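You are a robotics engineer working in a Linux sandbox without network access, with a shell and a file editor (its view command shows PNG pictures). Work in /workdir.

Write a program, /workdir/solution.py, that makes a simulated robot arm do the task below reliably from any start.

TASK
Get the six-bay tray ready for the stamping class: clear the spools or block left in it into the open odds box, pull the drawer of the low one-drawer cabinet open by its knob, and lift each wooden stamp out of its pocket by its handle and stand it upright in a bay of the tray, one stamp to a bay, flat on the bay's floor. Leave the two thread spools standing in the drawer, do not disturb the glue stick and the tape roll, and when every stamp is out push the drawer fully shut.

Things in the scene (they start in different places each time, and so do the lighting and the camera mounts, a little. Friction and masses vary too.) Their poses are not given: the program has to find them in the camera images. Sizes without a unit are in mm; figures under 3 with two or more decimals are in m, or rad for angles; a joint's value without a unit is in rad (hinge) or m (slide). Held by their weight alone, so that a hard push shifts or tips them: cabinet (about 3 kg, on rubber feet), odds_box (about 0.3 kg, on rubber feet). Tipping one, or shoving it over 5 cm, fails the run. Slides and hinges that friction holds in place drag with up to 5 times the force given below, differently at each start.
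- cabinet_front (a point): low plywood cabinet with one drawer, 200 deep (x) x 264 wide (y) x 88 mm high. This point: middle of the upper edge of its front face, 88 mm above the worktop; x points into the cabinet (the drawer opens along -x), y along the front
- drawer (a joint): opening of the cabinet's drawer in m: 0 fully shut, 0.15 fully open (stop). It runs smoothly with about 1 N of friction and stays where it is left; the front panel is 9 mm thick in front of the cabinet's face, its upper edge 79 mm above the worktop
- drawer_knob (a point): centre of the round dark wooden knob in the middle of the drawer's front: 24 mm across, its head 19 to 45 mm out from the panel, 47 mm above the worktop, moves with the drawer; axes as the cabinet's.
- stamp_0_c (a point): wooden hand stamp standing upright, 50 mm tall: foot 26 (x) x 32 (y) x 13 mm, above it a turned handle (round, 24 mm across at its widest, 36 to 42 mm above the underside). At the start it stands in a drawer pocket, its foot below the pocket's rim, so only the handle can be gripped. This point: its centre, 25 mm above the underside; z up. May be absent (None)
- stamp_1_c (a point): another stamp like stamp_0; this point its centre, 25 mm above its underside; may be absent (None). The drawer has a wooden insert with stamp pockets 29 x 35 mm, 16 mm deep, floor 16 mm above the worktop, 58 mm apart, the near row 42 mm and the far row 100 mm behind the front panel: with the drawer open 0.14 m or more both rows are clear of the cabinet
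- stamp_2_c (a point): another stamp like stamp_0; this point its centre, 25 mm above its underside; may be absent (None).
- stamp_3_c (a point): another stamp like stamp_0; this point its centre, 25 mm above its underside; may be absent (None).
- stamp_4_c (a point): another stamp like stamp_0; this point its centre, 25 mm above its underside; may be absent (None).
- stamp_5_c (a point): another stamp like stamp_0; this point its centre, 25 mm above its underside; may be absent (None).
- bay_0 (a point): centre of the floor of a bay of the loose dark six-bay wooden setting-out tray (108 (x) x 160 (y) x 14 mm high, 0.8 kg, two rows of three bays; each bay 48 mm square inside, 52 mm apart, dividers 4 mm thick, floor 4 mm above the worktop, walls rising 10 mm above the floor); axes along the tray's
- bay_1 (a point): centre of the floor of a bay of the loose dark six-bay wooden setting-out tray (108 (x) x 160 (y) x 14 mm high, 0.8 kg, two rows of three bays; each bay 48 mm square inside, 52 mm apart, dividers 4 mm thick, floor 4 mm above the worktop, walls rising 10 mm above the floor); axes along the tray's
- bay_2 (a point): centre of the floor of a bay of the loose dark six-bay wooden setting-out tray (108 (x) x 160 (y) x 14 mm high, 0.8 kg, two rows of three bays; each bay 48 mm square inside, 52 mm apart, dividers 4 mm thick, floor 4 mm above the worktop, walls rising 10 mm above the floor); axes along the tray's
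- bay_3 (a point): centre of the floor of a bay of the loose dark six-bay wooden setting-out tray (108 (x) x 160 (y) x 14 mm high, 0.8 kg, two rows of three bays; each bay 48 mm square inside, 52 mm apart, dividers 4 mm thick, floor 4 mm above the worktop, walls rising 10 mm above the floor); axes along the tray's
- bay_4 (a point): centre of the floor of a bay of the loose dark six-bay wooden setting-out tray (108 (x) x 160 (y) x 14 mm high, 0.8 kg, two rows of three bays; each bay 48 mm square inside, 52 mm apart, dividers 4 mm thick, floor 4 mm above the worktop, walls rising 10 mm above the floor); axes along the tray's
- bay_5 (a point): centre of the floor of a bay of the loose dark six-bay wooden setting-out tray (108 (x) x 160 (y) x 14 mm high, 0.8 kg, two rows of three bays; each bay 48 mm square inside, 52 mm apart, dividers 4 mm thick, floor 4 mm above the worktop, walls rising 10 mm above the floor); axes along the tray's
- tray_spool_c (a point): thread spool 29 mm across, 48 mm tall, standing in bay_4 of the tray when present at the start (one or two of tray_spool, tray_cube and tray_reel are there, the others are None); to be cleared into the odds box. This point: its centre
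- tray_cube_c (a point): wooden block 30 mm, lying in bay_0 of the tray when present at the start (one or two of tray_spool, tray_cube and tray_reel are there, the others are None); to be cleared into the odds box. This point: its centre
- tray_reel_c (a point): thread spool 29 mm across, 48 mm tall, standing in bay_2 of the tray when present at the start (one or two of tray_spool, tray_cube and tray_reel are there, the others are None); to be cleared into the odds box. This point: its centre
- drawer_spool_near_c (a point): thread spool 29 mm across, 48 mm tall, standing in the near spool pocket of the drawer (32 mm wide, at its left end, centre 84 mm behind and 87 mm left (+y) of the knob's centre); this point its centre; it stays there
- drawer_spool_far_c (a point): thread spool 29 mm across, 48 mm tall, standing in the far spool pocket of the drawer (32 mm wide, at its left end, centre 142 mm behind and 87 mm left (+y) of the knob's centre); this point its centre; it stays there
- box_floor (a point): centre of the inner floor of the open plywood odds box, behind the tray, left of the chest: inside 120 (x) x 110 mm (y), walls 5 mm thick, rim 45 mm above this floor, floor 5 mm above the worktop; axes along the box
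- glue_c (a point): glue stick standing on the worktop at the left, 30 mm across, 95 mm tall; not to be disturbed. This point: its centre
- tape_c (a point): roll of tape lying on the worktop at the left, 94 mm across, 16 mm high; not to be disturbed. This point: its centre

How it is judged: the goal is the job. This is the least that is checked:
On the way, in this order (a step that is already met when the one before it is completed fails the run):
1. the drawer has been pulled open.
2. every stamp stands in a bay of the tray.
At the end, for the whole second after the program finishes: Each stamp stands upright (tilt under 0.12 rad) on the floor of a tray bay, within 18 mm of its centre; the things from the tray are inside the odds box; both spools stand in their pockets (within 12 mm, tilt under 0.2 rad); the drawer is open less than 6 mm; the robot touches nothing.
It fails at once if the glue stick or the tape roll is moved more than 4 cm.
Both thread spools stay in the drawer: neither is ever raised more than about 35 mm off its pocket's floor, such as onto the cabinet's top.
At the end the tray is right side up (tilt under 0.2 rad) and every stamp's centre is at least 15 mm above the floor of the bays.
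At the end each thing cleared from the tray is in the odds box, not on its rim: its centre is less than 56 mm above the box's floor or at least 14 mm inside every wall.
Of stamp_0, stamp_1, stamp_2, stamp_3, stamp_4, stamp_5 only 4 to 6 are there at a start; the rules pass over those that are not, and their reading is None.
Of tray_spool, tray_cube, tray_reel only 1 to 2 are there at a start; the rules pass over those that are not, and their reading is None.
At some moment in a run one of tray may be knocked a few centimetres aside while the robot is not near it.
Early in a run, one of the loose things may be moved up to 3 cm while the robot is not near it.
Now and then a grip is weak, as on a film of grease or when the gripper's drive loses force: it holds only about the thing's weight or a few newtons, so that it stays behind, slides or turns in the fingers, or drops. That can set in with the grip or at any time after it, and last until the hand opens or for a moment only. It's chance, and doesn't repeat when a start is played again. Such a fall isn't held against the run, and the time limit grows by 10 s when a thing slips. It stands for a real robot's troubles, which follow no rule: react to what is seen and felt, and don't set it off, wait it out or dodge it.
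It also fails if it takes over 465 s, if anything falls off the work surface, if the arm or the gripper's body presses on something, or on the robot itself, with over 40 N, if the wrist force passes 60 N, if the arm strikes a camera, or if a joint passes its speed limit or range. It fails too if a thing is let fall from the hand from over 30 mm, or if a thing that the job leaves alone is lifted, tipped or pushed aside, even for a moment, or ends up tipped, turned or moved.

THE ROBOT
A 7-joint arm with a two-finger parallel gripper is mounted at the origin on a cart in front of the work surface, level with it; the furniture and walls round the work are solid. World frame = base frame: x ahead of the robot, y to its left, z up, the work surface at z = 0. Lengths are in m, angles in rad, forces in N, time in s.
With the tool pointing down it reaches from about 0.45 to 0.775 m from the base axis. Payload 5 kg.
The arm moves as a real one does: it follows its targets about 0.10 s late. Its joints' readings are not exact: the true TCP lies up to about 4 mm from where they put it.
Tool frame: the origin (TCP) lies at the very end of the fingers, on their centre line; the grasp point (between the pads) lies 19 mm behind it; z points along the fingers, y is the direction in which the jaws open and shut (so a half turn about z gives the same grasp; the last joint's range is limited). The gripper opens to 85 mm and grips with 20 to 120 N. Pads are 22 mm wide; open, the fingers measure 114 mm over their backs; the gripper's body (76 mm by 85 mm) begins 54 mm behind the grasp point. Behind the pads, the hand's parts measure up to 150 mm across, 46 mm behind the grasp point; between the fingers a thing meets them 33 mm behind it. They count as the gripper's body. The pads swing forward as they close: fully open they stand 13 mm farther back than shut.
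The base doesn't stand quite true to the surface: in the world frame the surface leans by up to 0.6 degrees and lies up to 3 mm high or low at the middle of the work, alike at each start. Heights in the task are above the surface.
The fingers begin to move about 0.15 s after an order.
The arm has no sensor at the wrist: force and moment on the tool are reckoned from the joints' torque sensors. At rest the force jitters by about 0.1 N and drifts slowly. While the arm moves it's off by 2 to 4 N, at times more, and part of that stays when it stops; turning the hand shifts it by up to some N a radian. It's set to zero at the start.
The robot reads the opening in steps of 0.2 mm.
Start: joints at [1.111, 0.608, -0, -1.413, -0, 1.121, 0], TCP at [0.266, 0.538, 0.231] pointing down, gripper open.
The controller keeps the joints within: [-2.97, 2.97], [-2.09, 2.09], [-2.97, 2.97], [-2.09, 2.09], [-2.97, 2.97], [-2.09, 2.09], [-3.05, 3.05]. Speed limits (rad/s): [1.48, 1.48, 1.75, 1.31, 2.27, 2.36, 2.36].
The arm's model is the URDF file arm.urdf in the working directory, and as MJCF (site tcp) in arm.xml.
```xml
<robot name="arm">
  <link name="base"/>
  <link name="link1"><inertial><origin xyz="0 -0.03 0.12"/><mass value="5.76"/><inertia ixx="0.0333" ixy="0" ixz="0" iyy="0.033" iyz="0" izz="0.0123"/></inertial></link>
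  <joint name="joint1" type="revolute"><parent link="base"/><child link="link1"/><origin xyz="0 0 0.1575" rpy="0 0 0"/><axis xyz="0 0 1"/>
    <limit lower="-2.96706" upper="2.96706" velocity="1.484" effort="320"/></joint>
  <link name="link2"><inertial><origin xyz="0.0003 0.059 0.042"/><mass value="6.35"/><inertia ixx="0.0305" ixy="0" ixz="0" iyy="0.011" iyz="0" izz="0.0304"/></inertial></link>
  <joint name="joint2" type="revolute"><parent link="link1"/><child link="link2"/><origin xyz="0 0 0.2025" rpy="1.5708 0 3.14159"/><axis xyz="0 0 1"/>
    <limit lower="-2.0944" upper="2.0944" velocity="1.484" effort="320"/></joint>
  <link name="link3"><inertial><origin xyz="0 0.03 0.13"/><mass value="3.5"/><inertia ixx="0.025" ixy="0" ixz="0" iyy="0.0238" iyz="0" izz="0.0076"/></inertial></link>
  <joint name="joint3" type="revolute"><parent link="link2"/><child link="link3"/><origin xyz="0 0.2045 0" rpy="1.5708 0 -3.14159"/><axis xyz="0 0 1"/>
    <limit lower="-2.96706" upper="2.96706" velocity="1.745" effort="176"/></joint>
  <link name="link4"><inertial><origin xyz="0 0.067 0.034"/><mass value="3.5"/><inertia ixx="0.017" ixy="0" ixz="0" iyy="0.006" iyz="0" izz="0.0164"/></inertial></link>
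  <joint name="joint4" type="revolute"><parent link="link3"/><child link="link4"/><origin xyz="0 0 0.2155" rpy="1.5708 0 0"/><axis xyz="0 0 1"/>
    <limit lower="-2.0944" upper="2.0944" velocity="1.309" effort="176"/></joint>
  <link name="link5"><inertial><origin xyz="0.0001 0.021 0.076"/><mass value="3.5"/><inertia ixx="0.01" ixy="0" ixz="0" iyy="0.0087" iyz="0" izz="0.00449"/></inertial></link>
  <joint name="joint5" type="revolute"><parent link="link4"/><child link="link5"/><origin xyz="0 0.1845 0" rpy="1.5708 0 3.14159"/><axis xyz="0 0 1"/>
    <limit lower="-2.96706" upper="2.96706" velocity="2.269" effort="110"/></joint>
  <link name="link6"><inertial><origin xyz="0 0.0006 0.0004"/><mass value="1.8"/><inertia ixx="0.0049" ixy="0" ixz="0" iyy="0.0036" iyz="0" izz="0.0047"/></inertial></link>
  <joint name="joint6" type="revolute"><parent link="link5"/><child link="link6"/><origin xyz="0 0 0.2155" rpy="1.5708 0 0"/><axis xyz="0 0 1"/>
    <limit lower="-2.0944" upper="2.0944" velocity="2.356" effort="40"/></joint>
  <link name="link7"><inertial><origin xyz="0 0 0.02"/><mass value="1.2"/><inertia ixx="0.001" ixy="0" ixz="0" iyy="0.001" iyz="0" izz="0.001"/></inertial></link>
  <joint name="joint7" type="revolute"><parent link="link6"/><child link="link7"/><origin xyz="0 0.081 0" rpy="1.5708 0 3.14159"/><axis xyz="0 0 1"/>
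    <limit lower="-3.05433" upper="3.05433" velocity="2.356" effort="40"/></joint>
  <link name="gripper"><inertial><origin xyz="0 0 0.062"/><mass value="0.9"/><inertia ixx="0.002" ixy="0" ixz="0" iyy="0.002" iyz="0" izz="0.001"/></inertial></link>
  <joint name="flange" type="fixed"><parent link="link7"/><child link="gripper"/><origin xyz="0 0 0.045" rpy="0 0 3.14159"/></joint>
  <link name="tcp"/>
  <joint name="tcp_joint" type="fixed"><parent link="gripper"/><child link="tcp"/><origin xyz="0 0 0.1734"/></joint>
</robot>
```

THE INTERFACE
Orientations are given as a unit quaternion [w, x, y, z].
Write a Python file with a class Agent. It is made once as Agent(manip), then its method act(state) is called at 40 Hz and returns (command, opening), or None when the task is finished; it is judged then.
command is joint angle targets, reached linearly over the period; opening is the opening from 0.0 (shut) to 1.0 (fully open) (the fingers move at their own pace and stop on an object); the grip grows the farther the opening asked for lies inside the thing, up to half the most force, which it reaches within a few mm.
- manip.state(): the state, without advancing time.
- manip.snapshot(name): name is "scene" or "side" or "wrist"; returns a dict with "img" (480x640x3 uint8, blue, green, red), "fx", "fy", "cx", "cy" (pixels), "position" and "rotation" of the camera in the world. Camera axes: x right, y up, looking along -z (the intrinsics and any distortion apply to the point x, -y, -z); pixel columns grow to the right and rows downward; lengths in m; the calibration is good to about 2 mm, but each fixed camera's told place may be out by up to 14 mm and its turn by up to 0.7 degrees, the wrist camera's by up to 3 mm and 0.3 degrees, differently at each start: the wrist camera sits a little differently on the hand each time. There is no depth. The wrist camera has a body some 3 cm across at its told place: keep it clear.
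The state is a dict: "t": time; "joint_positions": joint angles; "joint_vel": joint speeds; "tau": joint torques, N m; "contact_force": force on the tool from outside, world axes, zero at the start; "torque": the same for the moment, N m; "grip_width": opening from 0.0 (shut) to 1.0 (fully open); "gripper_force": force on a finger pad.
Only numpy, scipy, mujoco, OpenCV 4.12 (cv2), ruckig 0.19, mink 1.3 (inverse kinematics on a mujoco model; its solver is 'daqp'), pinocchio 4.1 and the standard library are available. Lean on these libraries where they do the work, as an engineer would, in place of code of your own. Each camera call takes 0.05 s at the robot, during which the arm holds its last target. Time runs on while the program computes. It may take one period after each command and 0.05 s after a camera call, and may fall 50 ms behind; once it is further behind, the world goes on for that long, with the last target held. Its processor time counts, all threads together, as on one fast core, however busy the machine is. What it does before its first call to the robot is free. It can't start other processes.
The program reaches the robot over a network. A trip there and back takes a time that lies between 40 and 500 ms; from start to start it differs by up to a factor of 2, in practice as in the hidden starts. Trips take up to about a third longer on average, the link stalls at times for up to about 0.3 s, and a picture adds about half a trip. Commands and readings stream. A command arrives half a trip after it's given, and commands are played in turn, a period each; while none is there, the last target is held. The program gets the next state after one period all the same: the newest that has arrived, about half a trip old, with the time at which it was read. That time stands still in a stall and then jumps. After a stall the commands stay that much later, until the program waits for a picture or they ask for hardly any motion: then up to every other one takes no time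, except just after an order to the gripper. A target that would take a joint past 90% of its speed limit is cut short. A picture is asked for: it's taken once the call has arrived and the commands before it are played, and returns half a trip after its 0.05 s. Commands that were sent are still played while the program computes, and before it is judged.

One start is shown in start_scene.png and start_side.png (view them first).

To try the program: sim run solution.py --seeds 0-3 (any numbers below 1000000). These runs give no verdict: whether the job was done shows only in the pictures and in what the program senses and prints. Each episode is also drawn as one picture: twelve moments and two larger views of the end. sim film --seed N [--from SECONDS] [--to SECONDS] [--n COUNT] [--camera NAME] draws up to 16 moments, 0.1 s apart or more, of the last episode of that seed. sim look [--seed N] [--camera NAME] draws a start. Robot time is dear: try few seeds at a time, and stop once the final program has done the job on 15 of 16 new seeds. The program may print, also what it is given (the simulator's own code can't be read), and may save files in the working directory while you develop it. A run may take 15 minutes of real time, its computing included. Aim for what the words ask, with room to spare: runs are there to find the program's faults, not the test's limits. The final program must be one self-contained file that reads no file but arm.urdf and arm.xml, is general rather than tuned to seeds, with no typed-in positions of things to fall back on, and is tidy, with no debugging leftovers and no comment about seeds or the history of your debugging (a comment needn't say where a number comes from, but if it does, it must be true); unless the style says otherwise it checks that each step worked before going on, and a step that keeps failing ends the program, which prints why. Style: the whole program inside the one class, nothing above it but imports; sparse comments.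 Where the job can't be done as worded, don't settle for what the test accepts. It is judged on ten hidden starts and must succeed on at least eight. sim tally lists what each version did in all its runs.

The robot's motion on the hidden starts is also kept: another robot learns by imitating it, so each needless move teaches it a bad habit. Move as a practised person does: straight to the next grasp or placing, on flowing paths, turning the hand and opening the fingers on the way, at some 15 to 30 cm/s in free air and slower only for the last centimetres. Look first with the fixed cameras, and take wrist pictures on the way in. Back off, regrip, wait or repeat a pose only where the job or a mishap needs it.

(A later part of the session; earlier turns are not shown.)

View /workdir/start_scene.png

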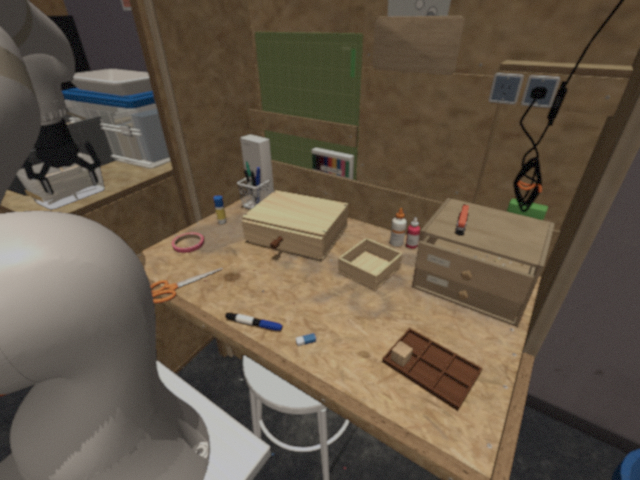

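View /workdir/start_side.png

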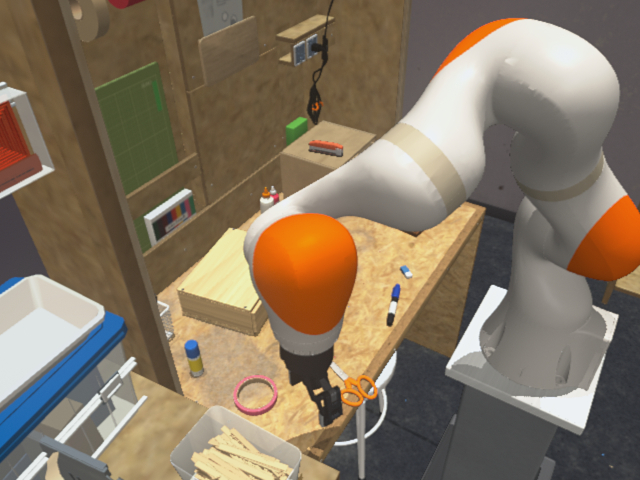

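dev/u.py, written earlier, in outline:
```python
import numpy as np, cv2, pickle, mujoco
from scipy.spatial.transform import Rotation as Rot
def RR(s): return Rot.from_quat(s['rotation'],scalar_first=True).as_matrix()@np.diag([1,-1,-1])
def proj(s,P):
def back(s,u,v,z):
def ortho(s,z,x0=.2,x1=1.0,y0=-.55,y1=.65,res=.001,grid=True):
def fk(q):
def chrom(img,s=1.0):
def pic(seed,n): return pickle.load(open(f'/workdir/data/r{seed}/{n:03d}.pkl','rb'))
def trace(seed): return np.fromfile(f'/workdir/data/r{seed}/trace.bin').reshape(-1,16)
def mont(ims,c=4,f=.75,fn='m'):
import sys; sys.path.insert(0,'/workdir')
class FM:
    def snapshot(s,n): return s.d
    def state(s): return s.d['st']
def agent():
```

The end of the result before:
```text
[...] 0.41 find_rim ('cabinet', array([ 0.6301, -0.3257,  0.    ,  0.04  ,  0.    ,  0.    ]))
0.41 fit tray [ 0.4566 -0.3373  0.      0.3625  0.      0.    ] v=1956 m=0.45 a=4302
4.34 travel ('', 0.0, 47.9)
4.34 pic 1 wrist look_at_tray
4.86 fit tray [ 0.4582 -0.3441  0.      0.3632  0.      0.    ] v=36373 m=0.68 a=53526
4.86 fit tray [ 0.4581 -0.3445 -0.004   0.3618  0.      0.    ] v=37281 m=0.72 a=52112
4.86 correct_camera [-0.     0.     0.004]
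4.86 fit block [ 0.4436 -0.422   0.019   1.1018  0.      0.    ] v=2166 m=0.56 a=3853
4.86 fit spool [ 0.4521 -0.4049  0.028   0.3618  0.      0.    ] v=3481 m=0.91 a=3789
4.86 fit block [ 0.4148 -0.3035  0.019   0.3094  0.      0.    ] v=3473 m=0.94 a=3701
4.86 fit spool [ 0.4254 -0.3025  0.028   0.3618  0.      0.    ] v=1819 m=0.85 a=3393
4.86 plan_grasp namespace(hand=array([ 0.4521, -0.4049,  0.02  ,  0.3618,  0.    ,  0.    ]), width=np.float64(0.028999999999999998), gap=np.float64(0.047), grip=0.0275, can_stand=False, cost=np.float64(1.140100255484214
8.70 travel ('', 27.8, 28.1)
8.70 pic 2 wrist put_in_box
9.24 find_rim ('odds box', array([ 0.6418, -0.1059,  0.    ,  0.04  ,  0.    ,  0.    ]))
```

```bash
cd /workdir && cat dev/p0.py; ls data | head -80; cat > dev/surv.py <<'E'
import sys,os,glob; sys.path.insert(0,'/workdir/dev'); os.chdir('/workdir')
from u import *
def smap(A,view,size,guess,span,cell):
    light = np.log(view.image[..., 1] + 8)
    half = np.round(np.array(size[:2]) / 2 / cell).astype(int)
    search = np.round(np.array(span[:2]) / cell).astype(int); out=[]
    for yaw in guess[3] + np.arange(-span[2], span[2] + 0.01, 0.04):
        frame = A.pose(*guess[:2], size[2], yaw)
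        top = A.top_view(view, light, frame, search + half + 3, cell); score = 0
        for axis, line in enumerate([(2 * half[1], 1), (1, 2 * half[0])]):
            sides = [cv2.blur(np.clip((top - np.roll(top, d, axis)) / 0.12, -1, 1), line) for d in (3, -3)]
            edge = np.sqrt(np.maximum(*sides).clip(0))
            score += (np.roll(edge, half[axis], axis) + np.roll(edge, -half[axis], axis)) / 4
        for peak,at in A.peaks(score[half[0] + 3:-half[0] - 3, half[1] + 3:-half[1] - 3].copy(),.5,10):
            out.append((peak,*A.shift(frame, *((at[::-1] - search) * cell))[[0,1,3]]))
    out=np.array(sorted(out,reverse=True)); keep=[]
    for o in out:
        if all(np.hypot(*(o-k)[1:3])>.035 for k in keep): keep.append(o)
    return np.array(keep)
if __name__=='__main__':
  for f in sorted(glob.glob('data/r*/000.pkl')):
    d=pickle.load(open(f,'rb')); A=agent(); A.manip.d=d
    if d.get('name')!='scene': continue
    v=A.look('scene')
    print(f[5:9],*[ ' '.join('%.2f(%.2f,%.2f,%.2f)'%tuple(k) for k in smap(A,v,s,A.pose(.59,0),(.24,.45,.6),.003)[:3])+' | ' for s in (A.BOX_RIM,(.19,.254,.088))])
E
python dev/surv.py
```

```text
import numpy as np, pickle, time, os
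class Agent:
    def __init__(s, m):
        s.m=m
    def act(s, st):
        d={'state':st}
        for n in ('scene','wrist'):
            t=s.m.state()['t']
            d[n]=s.m.snapshot(n)
        fn='data/start_%d.pkl'%(time.time()*1000%1e8)
        pickle.dump(d,open(fn,'wb')); print(fn, os.getcwd())
        return None
e1.pkl
e2.pkl
e3.pkl
r0
r1
r10
r100
r11
r110
r111
r12
r13
r14
r15
r16
r17
r18
r19
r2
r20
r21
r22
r23
r3
r6
r7
r8
s0.pkl
s1.pkl
s10.pkl
s11.pkl
s12.pkl
s13.pkl
s14.pkl
s15.pkl
s2.pkl
s3.pkl
s4.pkl
s5.pkl
s6.pkl
s7.pkl
s8.pkl
s9.pkl
r1/0 0.99(0.65,-0.11,0.00) 0.88(0.40,-0.33,-0.08) 0.86(0.41,-0.29,0.00) |  1.00(0.73,0.24,0.20) 0.84(0.64,-0.33,0.00) 0.79(0.53,-0.33,-0.04) | 
r10/ 0.97(0.66,-0.06,-0.08) 0.91(0.41,-0.32,0.20) 0.85(0.42,-0.36,0.20) |  0.96(0.77,0.19,-0.04) 0.75(0.66,-0.33,0.00) 0.70(0.69,-0.31,-0.04) | 
r100 1.00(0.67,-0.10,-0.08) 0.93(0.45,-0.32,0.28) 0.90(0.44,-0.28,0.36) |  1.00(0.77,0.21,-0.08) 0.85(0.65,-0.34,0.04) 0.76(0.55,-0.33,0.00) | 
r11/ 0.94(0.64,-0.09,0.00) 0.89(0.37,-0.30,-0.16) 0.86(0.38,-0.25,-0.32) |  0.98(0.68,0.19,-0.04) 0.87(0.62,-0.33,0.00) 0.78(0.68,-0.32,0.04) | 
r110 0.96(0.39,-0.26,0.16) 0.95(0.63,-0.10,-0.08) 0.88(0.39,-0.30,0.12) |  0.98(0.75,0.19,0.08) 0.75(0.42,-0.34,0.20) 0.72(0.63,-0.33,0.00) | 
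r111 0.94(0.64,-0.10,0.08) 0.83(0.41,-0.32,0.20) 0.83(0.43,-0.36,0.20) |  0.80(0.63,-0.33,0.04) 0.75(0.35,-0.27,-0.04) 0.70(0.69,0.18,0.16) | 
r12/ 0.99(0.65,-0.07,0.00) 0.89(0.41,-0.31,-0.32) 0.87(0.60,-0.08,0.00) |  1.00(0.70,0.23,0.00) 0.86(0.64,-0.33,0.00) 0.84(0.65,-0.02,-0.04) | 
r13/ 0.98(0.66,-0.06,0.08) 0.92(0.40,-0.24,-0.40) 0.87(0.38,-0.29,-0.40) |  0.99(0.75,0.24,0.00) 0.84(0.64,-0.33,0.00) 0.77(0.65,-0.01,-0.04) | 
r14/ 0.96(0.65,-0.07,-0.16) 0.87(0.41,-0.27,0.20) 0.86(0.42,-0.31,0.16) |  0.95(0.75,0.21,0.16) 0.72(0.64,-0.32,0.00) 0.71(0.35,-0.34,0.00) | 
r15/ 0.97(0.64,-0.08,0.08) 0.93(0.41,-0.33,-0.12) 0.90(0.58,-0.08,0.08) |  1.00(0.73,0.22,-0.04) 0.85(0.63,-0.34,0.00) 0.76(0.69,-0.33,0.00) | 
r16/ 0.97(0.63,-0.07,0.04) 0.89(0.42,-0.37,0.20) 0.86(0.74,-0.02,0.28) |  1.00(0.73,0.19,0.04) 0.84(0.63,-0.33,0.00) 0.77(0.68,-0.32,0.04) | 
r17/ 0.99(0.66,-0.10,0.04) 0.91(0.41,-0.29,0.08) 0.85(0.60,-0.10,0.04) |  0.98(0.76,0.19,0.04) 0.86(0.65,-0.32,0.00) 0.78(0.71,-0.30,-0.04) | 
r18/ 0.99(0.65,-0.11,0.08) 0.89(0.43,-0.33,0.04) 0.87(0.59,-0.12,0.08) |  0.99(0.72,0.22,-0.04) 0.82(0.64,-0.34,0.00) 0.79(0.35,-0.35,0.00) | 
r19/ 0.97(0.62,-0.06,-0.04) 0.86(0.39,-0.26,0.04) 0.82(0.39,-0.31,0.04) |  1.00(0.70,0.24,-0.04) 0.82(0.61,-0.01,0.04) 0.80(0.62,-0.32,0.04) | 
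r2/0 1.00(0.63,-0.07,-0.12) 0.87(0.41,-0.26,-0.36) 0.86(0.40,-0.30,-0.36) |  1.00(0.70,0.19,-0.04) 0.81(0.62,-0.32,0.04) 0.76(0.34,-0.34,-0.04) | 
r20/ 0.98(0.67,-0.10,-0.08) 0.79(0.42,-0.41,0.08) 0.77(0.40,-0.33,0.16) |  0.83(0.72,0.19,0.08) 0.73(0.66,-0.32,-0.04) 0.66(0.66,-0.05,-0.08) | 
r21/ 0.99(0.68,-0.07,0.04) 0.92(0.42,-0.28,-0.28) 0.91(0.62,-0.10,0.08) |  0.97(0.77,0.23,-0.04) 0.86(0.65,-0.33,0.04) 0.79(0.72,-0.31,-0.04) | 
r22/ 0.97(0.61,-0.09,-0.12) 0.84(0.39,-0.24,0.16) 0.82(0.56,-0.09,-0.12) |  1.00(0.69,0.17,0.12) 0.85(0.61,-0.32,0.04) 0.79(0.67,-0.32,-0.04) | 
r23/ 0.98(0.65,-0.09,-0.04) 0.94(0.41,-0.30,-0.24) 0.88(0.42,-0.25,-0.24) |  0.99(0.74,0.22,-0.04) 0.84(0.64,-0.04,0.00) 0.77(0.63,-0.33,0.00) | 
r3/0 0.99(0.65,-0.10,0.04) 0.94(0.38,-0.33,-0.28) 0.91(0.40,-0.29,-0.28) |  0.98(0.69,0.18,0.08) 0.86(0.63,-0.32,0.00) 0.77(0.69,-0.30,-0.04) | 
r6/0 0.99(0.67,-0.09,0.12) 0.93(0.45,-0.26,-0.16) 0.93(0.44,-0.31,-0.12) |  0.98(0.74,0.21,0.04) 0.84(0.65,-0.32,0.04) 0.79(0.37,-0.34,-0.04) | 
r7/0 0.99(0.64,-0.09,-0.08) 0.88(0.40,-0.29,0.16) 0.85(0.59,-0.09,-0.08) |  1.00(0.72,0.23,0.00) 0.85(0.62,-0.33,0.00) 0.75(0.68,-0.32,0.00) | 
r8/0 0.99(0.65,-0.09,-0.08) 0.92(0.44,-0.34,-0.04) 0.89(0.44,-0.30,-0.08) |  0.99(0.72,0.24,0.16) 0.84(0.65,-0.33,0.00) 0.78(0.36,-0.35,0.00) |
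```

```bash
cd /workdir && sed -i "s/('scene','wrist')/('scene','side')/; s/(time.time()\*1000%1e8)/int.from_bytes(os.urandom(4),'little')/" dev/p0.py && mkdir -p data/st && time sim run dev/p0.py --seeds 20,110,111,200-224 > /tmp/o.txt; awk '/^seed [0-9]+:/{s=$2; sub(":","",s)} /data\/start/{system("mv "$1" data/st/"s".pkl")}' /tmp/o.txt; ls data/st; head -5 /tmp/o.txt; python - <<'E'
import sys; sys.path.insert(0,'dev')
from u import *
ims=[]
for s in (111,20,110):
    d=pickle.load(open(f'data/st/{s}.pkl','rb'))
    ims+=[cv2.resize(d['scene']['img'][130:370,190:510],None,fx=2,fy=2,interpolation=cv2.INTER_CUBIC)]
for s in (111,20,110):
    d=pickle.load(open(f'data/st/{s}.pkl','rb'))
    ims+=[d['side']['img']]
mont(ims,3,1)
E
```

View /workdir/pics/m.png

```text
110.pkl
111.pkl
20.pkl
200.pkl
201.pkl
202.pkl
203.pkl
204.pkl
205.pkl
206.pkl
207.pkl
208.pkl
209.pkl
210.pkl
211.pkl
212.pkl
213.pkl
214.pkl
215.pkl
216.pkl
217.pkl
218.pkl
219.pkl
220.pkl
221.pkl
222.pkl
223.pkl
224.pkl
seed 20: ran (2.23 s)
  peaks (forces smoothed over 0.04 s; joint_speed as a share of its limit): {'wrist_N': 0.03, 'joint_speed': 0.0}
  printed:
    data/start_224247667.pkl /workdir
seed 110: ran (2.33 s)

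real	0m42.786s
user	0m0.024s
sys	0m0.007s
```

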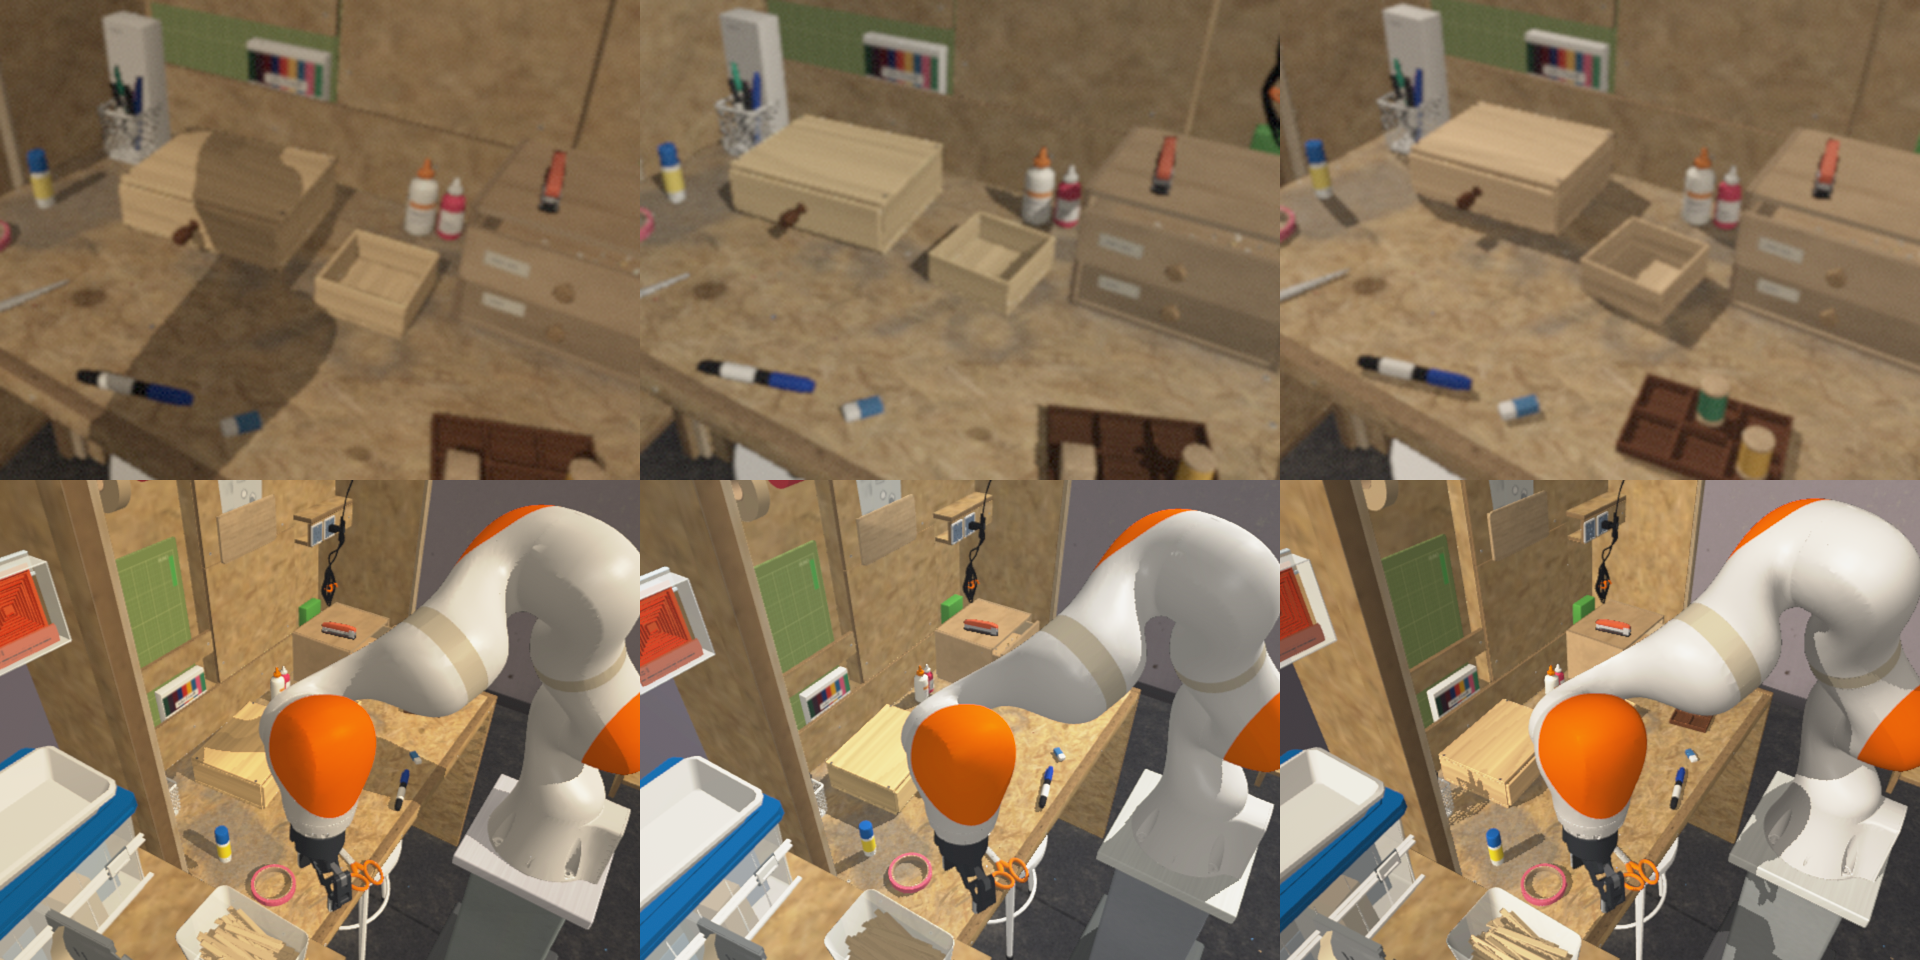

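```bash
cd /workdir && cat > dev/surv2.py <<'E'
from surv import *
def starts():
    out={}
    for f in glob.glob('data/s[0-9]*.pkl')+glob.glob('data/st/*.pkl'):
        d=pickle.load(open(f,'rb')); e=dict(d['scene']); e['st']=d['state']; out[int(''.join(c for c in f if c.isdigit()))]=e
    for f in glob.glob('data/r*/000.pkl'):
        d=pickle.load(open(f,'rb'))
        if d.get('name')=='scene': out[int(f.split('/')[1][1:])]=d
    return sorted(out.items())
if __name__=='__main__':
  for s,d in starts():
    A=agent(); A.manip.d=d; v=A.look('scene')
    A.tray=t=A.find_tray(v,A.pose(.59,0),(.24,.45,.6)); m=A.rate([v],'tray',t).match
    b=smap(A,v,A.BOX_RIM,A.pose(t[0]+.21,-.04),(.13,.12,.5),.003)
    c=smap(A,v,(.19,.254,.088),A.pose(.68,b[0,2]+.33),(.17,.16,.5),.003)
    fr=A.pose(.56,b[0,2]+.33,.047)
    top=cv2.blur(A.top_view(v,v.votes['dark'],fr,(60,55),.003),(9,7))
    k=[(p,*A.shift(fr,(at[1]-60)*.003,(at[0]-55)*.003)[:2]) for p,at in A.peaks(top,-.6,15)]
    f=lambda L:' '.join('%.2f(%.2f,%.2f,%.2f)'%tuple(k) for k in L[:2])
    kk=A.shift(A.pose(*c[0,1:3],0,c[0,3]),-.141)
    print('%3d'%s,'%.2f'%m,f(b),'|',f(c),'|',' '.join('%.2f(%.2f,%.2f)'%x for x in k[:2]),np.round((kk[:2]-k[0][1:])*1000) if k else '')
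E
cd dev && python surv2.py
```

```text
  0 0.50 0.99(0.65,-0.07,-0.14) 0.84(0.59,-0.11,-0.14) | 0.99(0.74,0.18,-0.06) 0.70(0.55,0.28,-0.02) | 1.00(0.41,0.38) 0.91(0.46,0.36) [ 194. -188.]
  1 0.37 0.99(0.65,-0.11,0.02) 0.85(0.59,-0.11,-0.02) | 1.00(0.73,0.24,0.18) 0.71(0.72,0.28,0.18) | 1.00(0.39,0.35) 0.63(0.43,0.38) [ 203. -133.]
  2 0.40 1.00(0.63,-0.07,-0.14) 0.82(0.63,-0.03,-0.06) | 1.00(0.70,0.20,-0.02) 0.69(0.66,0.19,0.10) | 1.00(0.40,0.39) 0.98(0.44,0.37) [ 161. -190.]
  3 0.44 0.99(0.65,-0.10,0.06) 0.91(0.59,-0.11,0.06) | 0.99(0.69,0.18,0.10) 0.68(0.58,0.11,0.06) | 0.99(0.38,0.35) 0.85(0.55,0.17) [ 165. -191.]
  4 0.70 0.99(0.65,-0.08,-0.02) 0.88(0.59,-0.09,0.06) | 1.00(0.75,0.21,-0.06) 0.74(0.53,0.28,-0.02) | 1.00(0.40,0.39) 0.91(0.44,0.37) [ 205. -173.]
  5 0.66 0.98(0.63,-0.06,-0.06) 0.85(0.58,-0.10,0.02) | 1.00(0.74,0.23,0.02) 0.70(0.74,0.28,0.10) | 1.00(0.38,0.35) 0.90(0.61,0.23) [ 217. -128.]
  6 0.39 0.99(0.67,-0.09,0.10) 0.86(0.60,-0.10,0.10) | 0.98(0.74,0.21,0.02) 0.69(0.52,0.30,0.06) | 0.99(0.38,0.37) 0.69(0.60,0.20) [ 220. -164.]
  7 0.62 0.99(0.64,-0.09,-0.10) 0.85(0.58,-0.09,-0.10) | 1.00(0.72,0.23,-0.02) 0.75(0.53,0.26,0.02) | 1.00(0.40,0.38) 0.97(0.60,0.24) [ 180. -142.]
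  8 0.63 0.99(0.65,-0.09,-0.06) 0.86(0.59,-0.09,0.02) | 1.00(0.72,0.24,0.14) 0.68(0.72,0.28,0.10) | 0.99(0.38,0.35) 0.68(0.59,0.23) [ 205. -130.]
  9 0.69 0.99(0.63,-0.08,-0.14) 0.85(0.74,-0.02,0.30) | 0.99(0.75,0.20,0.14) 0.67(0.74,0.31,0.14) | 1.00(0.38,0.38) 0.71(0.62,0.18) [ 231. -199.]
 10 0.64 0.97(0.66,-0.06,-0.06) 0.80(0.60,-0.06,-0.02) | 0.95(0.77,0.19,-0.02) 0.65(0.56,0.29,-0.06) | 1.00(0.38,0.38) 0.64(0.45,0.43) [ 254. -185.]
 11 0.45 0.94(0.64,-0.09,-0.02) 0.77(0.56,-0.09,0.02) | 0.98(0.67,0.19,-0.06) 0.66(0.67,0.25,-0.02) | 1.00(0.38,0.35) 0.77(0.45,0.41) [ 153. -150.]
 12 0.43 0.99(0.66,-0.08,0.02) 0.87(0.60,-0.08,-0.02) | 1.00(0.70,0.23,-0.02) 0.73(0.51,0.26,-0.02) | 1.00(0.38,0.36) 0.87(0.45,0.42) [ 183. -124.]
 13 0.71 0.98(0.66,-0.06,0.06) 0.88(0.60,-0.07,0.06) | 1.00(0.75,0.24,0.02) 0.68(0.75,0.29,0.14) | 1.00(0.38,0.36) 0.98(0.62,0.24) [ 232. -124.]
 14 0.51 0.96(0.65,-0.07,-0.14) 0.81(0.59,-0.06,-0.14) | 0.95(0.75,0.21,0.18) 0.65(0.74,0.31,0.18) | 1.00(0.38,0.38) 0.55(0.44,0.42) [ 231. -194.]
 15 0.58 0.97(0.64,-0.08,0.10) 0.90(0.58,-0.08,0.14) | 1.00(0.74,0.22,-0.06) 0.68(0.70,0.22,0.10) | 1.00(0.38,0.35) 0.98(0.60,0.23) [ 215. -115.]
 16 0.65 0.97(0.63,-0.08,0.06) 0.86(0.74,-0.02,0.26) | 1.00(0.72,0.19,0.02) 0.68(0.54,0.26,0.02) | 1.00(0.38,0.38) 0.98(0.42,0.35) [ 202. -188.]
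 17 0.53 0.99(0.66,-0.10,0.02) 0.85(0.59,-0.10,0.06) | 0.98(0.76,0.19,0.06) 0.71(0.72,0.18,0.14) | 1.00(0.38,0.38) 0.96(0.43,0.37) [ 237. -202.]
 18 0.60 0.99(0.65,-0.11,0.06) 0.87(0.59,-0.12,0.06) | 0.99(0.73,0.22,-0.06) 0.71(0.53,0.26,-0.06) | 1.00(0.40,0.38) 0.99(0.44,0.35) [ 186. -156.]
 19 0.69 0.96(0.62,-0.06,-0.02) 0.78(0.57,-0.07,-0.02) | 1.00(0.70,0.24,-0.02) 0.75(0.66,0.25,-0.22) | 0.99(0.38,0.35) 0.85(0.56,0.25) [ 177. -109.]
 20 0.39 0.98(0.67,-0.10,-0.10) 0.77(0.73,-0.10,-0.10) | 0.84(0.72,0.19,0.06) 0.64(0.72,0.24,0.10) | 1.00(0.40,0.36) 0.99(0.44,0.34) [ 177. -180.]
 21 0.57 0.99(0.68,-0.07,0.02) 0.91(0.62,-0.10,0.06) | 0.97(0.77,0.23,-0.02) 0.68(0.64,0.16,-0.02) | 1.00(0.38,0.38) 0.94(0.63,0.24) [ 252. -146.]
 22 0.41 0.98(0.61,-0.09,-0.14) 0.83(0.56,-0.09,-0.10) | 1.00(0.69,0.17,0.10) 0.65(0.65,0.17,-0.10) | 0.99(0.38,0.34) 0.78(0.43,0.40) [ 170. -187.]
 23 0.58 0.99(0.65,-0.09,-0.02) 0.77(0.59,-0.08,-0.14) | 0.98(0.74,0.22,-0.02) 0.70(0.55,0.28,0.02) | 1.00(0.38,0.37) 0.92(0.43,0.37) [ 222. -145.]
100 0.57 1.00(0.67,-0.10,-0.06) 0.86(0.61,-0.10,-0.02) | 1.00(0.77,0.21,-0.06) 0.74(0.56,0.28,-0.06) | 1.00(0.43,0.38) 0.95(0.64,0.23) [ 204. -162.]
110 0.47 0.96(0.63,-0.10,-0.10) 0.74(0.73,-0.10,0.02) | 0.98(0.75,0.19,0.06) 0.71(0.56,0.25,-0.02) | 1.00(0.38,0.35) 0.71(0.61,0.19) [ 228. -163.]
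111 0.45 0.94(0.64,-0.10,0.06) 0.83(0.59,-0.10,0.10) | 0.70(0.69,0.18,0.14) 0.62(0.70,0.13,0.14) | 1.00(0.39,0.36) 0.70(0.56,0.17) [ 166. -207.]
200 0.68 0.99(0.65,-0.09,-0.06) 0.85(0.59,-0.09,-0.02) | 0.99(0.75,0.23,-0.02) 0.74(0.71,0.23,0.02) | 1.00(0.38,0.36) 0.94(0.61,0.23) [ 228. -131.]
201 0.73 0.98(0.66,-0.07,0.02) 0.90(0.61,-0.07,0.06) | 1.00(0.77,0.20,0.06) 0.70(0.76,0.29,0.18) | 1.00(0.38,0.35) 0.88(0.43,0.43) [ 247. -156.]
202 0.46 0.96(0.62,-0.08,0.10) 0.83(0.56,-0.09,0.14) | 0.97(0.69,0.18,0.14) 0.66(0.65,0.18,-0.06) | 0.89(0.38,0.33) 0.87(0.38,0.42) [ 168. -172.]
203 0.63 0.95(0.67,-0.07,-0.10) 0.82(0.67,-0.11,-0.10) | 0.97(0.76,0.19,0.02) 0.67(0.67,0.19,0.06) | 1.00(0.38,0.37) 1.00(0.42,0.35) [ 241. -187.]
204 0.49 0.97(0.66,-0.09,-0.14) 0.76(0.73,-0.10,-0.06) | 0.99(0.73,0.22,-0.02) 0.66(0.65,0.21,0.10) | 1.00(0.38,0.36) 0.98(0.42,0.34) [ 207. -139.]
205 0.71 0.97(0.65,-0.06,0.06) 0.86(0.60,-0.07,0.10) | 0.63(0.53,0.26,-0.10) 0.63(0.57,0.29,-0.22) | 1.00(0.38,0.37) 0.90(0.43,0.36) [  5. -97.]
206 0.52 0.98(0.64,-0.08,0.14) 0.88(0.58,-0.09,0.22) | 0.97(0.74,0.18,0.02) 0.65(0.74,0.28,0.14) | 1.00(0.40,0.37) 0.85(0.47,0.42) [ 208. -185.]
207 0.48 0.98(0.66,-0.08,0.02) 0.86(0.60,-0.08,-0.06) | 0.99(0.72,0.19,0.10) 0.68(0.54,0.10,0.10) | 1.00(0.38,0.35) 0.87(0.58,0.18) [ 196. -176.]
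208 0.37 0.99(0.66,-0.11,0.10) 0.90(0.60,-0.12,0.18) | 0.98(0.79,0.22,0.06) 0.71(0.78,0.29,0.14) | 1.00(0.42,0.39) 0.97(0.46,0.36) [ 228. -170.]
209 0.62 0.99(0.63,-0.09,0.14) 0.86(0.57,-0.10,0.14) | 0.99(0.71,0.22,-0.06) 0.72(0.53,0.29,-0.06) | 1.00(0.41,0.37) 0.94(0.58,0.23) [ 164. -140.]
210 0.71 0.98(0.65,-0.07,0.10) 0.88(0.59,-0.08,0.10) | 0.98(0.75,0.24,0.10) 0.68(0.73,0.31,0.18) | 1.00(0.38,0.40) 1.00(0.42,0.37) [ 225. -176.]
211 0.58 0.87(0.62,-0.09,-0.10) 0.76(0.55,-0.08,0.02) | 0.82(0.70,0.18,0.10) 0.64(0.69,0.22,0.14) | 1.00(0.38,0.36) 0.88(0.43,0.35) [ 178. -193.]
212 0.63 0.97(0.63,-0.08,0.14) 0.82(0.57,-0.09,0.10) | 1.00(0.72,0.17,0.14) 0.67(0.68,0.17,-0.02) | 1.00(0.38,0.36) 0.79(0.45,0.41) [ 198. -204.]
213 0.42 0.98(0.63,-0.12,0.10) 0.85(0.57,-0.12,0.06) | 0.99(0.72,0.20,0.06) 0.69(0.72,0.26,0.14) | 1.00(0.38,0.33) 0.81(0.59,0.20) [ 202. -135.]
214 0.54 0.98(0.63,-0.09,-0.10) 0.88(0.58,-0.09,-0.06) | 1.00(0.68,0.17,0.18) 0.70(0.64,0.17,-0.02) | 0.96(0.38,0.33) 0.89(0.41,0.40) [ 161. -182.]
215 0.51 0.99(0.68,-0.09,-0.10) 0.82(0.65,0.07,0.42) | 0.99(0.78,0.17,0.14) 0.76(0.74,0.17,0.14) | 1.00(0.43,0.39) 0.98(0.46,0.36) [ 216. -234.]
216 0.67 0.99(0.64,-0.11,-0.02) 0.83(0.58,-0.11,0.02) | 0.98(0.77,0.23,0.10) 0.73(0.76,0.30,0.14) | 1.00(0.38,0.37) 0.92(0.64,0.22) [ 249. -149.]
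217 0.61 0.99(0.66,-0.09,0.06) 0.87(0.60,-0.10,0.10) | 0.98(0.75,0.24,0.10) 0.72(0.74,0.31,0.18) | 1.00(0.40,0.40) 0.92(0.44,0.38) [ 214. -175.]
218 0.45 0.97(0.66,-0.08,0.02) 0.77(0.73,-0.05,0.06) | 1.00(0.77,0.23,0.10) 0.70(0.75,0.30,0.22) | 1.00(0.38,0.38) 0.84(0.63,0.22) [ 246. -162.]
219 0.32 0.98(0.63,-0.10,-0.14) 0.84(0.57,-0.10,-0.02) | 0.99(0.71,0.17,0.18) 0.68(0.67,0.26,0.18) | 0.85(0.38,0.34) 0.66(0.42,0.39) [ 190. -192.]
220 0.51 0.99(0.68,-0.10,-0.10) 0.84(0.62,-0.10,-0.10) | 0.99(0.79,0.18,0.14) 0.79(0.75,0.17,0.18) | 1.00(0.43,0.39) 0.95(0.46,0.36) [ 222. -227.]
221 0.68 0.99(0.66,-0.09,0.14) 0.86(0.61,-0.10,0.18) | 0.99(0.75,0.19,0.14) 0.65(0.54,0.27,0.06) | 1.00(0.38,0.35) 0.78(0.61,0.17) [ 226. -185.]
222 0.48 0.99(0.66,-0.09,-0.14) 0.86(0.60,-0.12,-0.06) | 0.98(0.73,0.22,0.14) 0.70(0.72,0.29,0.10) | 1.00(0.42,0.36) 0.95(0.40,0.40) [ 169. -157.]
223 0.62 0.95(0.65,-0.09,0.14) 0.91(0.58,-0.10,0.22) | 0.89(0.76,0.18,0.02) 0.63(0.75,0.27,0.10) | 1.00(0.41,0.37) 0.95(0.46,0.35) [ 205. -193.]
224 0.54 0.99(0.63,-0.09,0.14) 0.85(0.56,-0.10,0.06) | 0.99(0.71,0.19,-0.02) 0.69(0.52,0.28,0.02) | 1.00(0.38,0.38) 0.88(0.58,0.20) [ 188. -184.]
```

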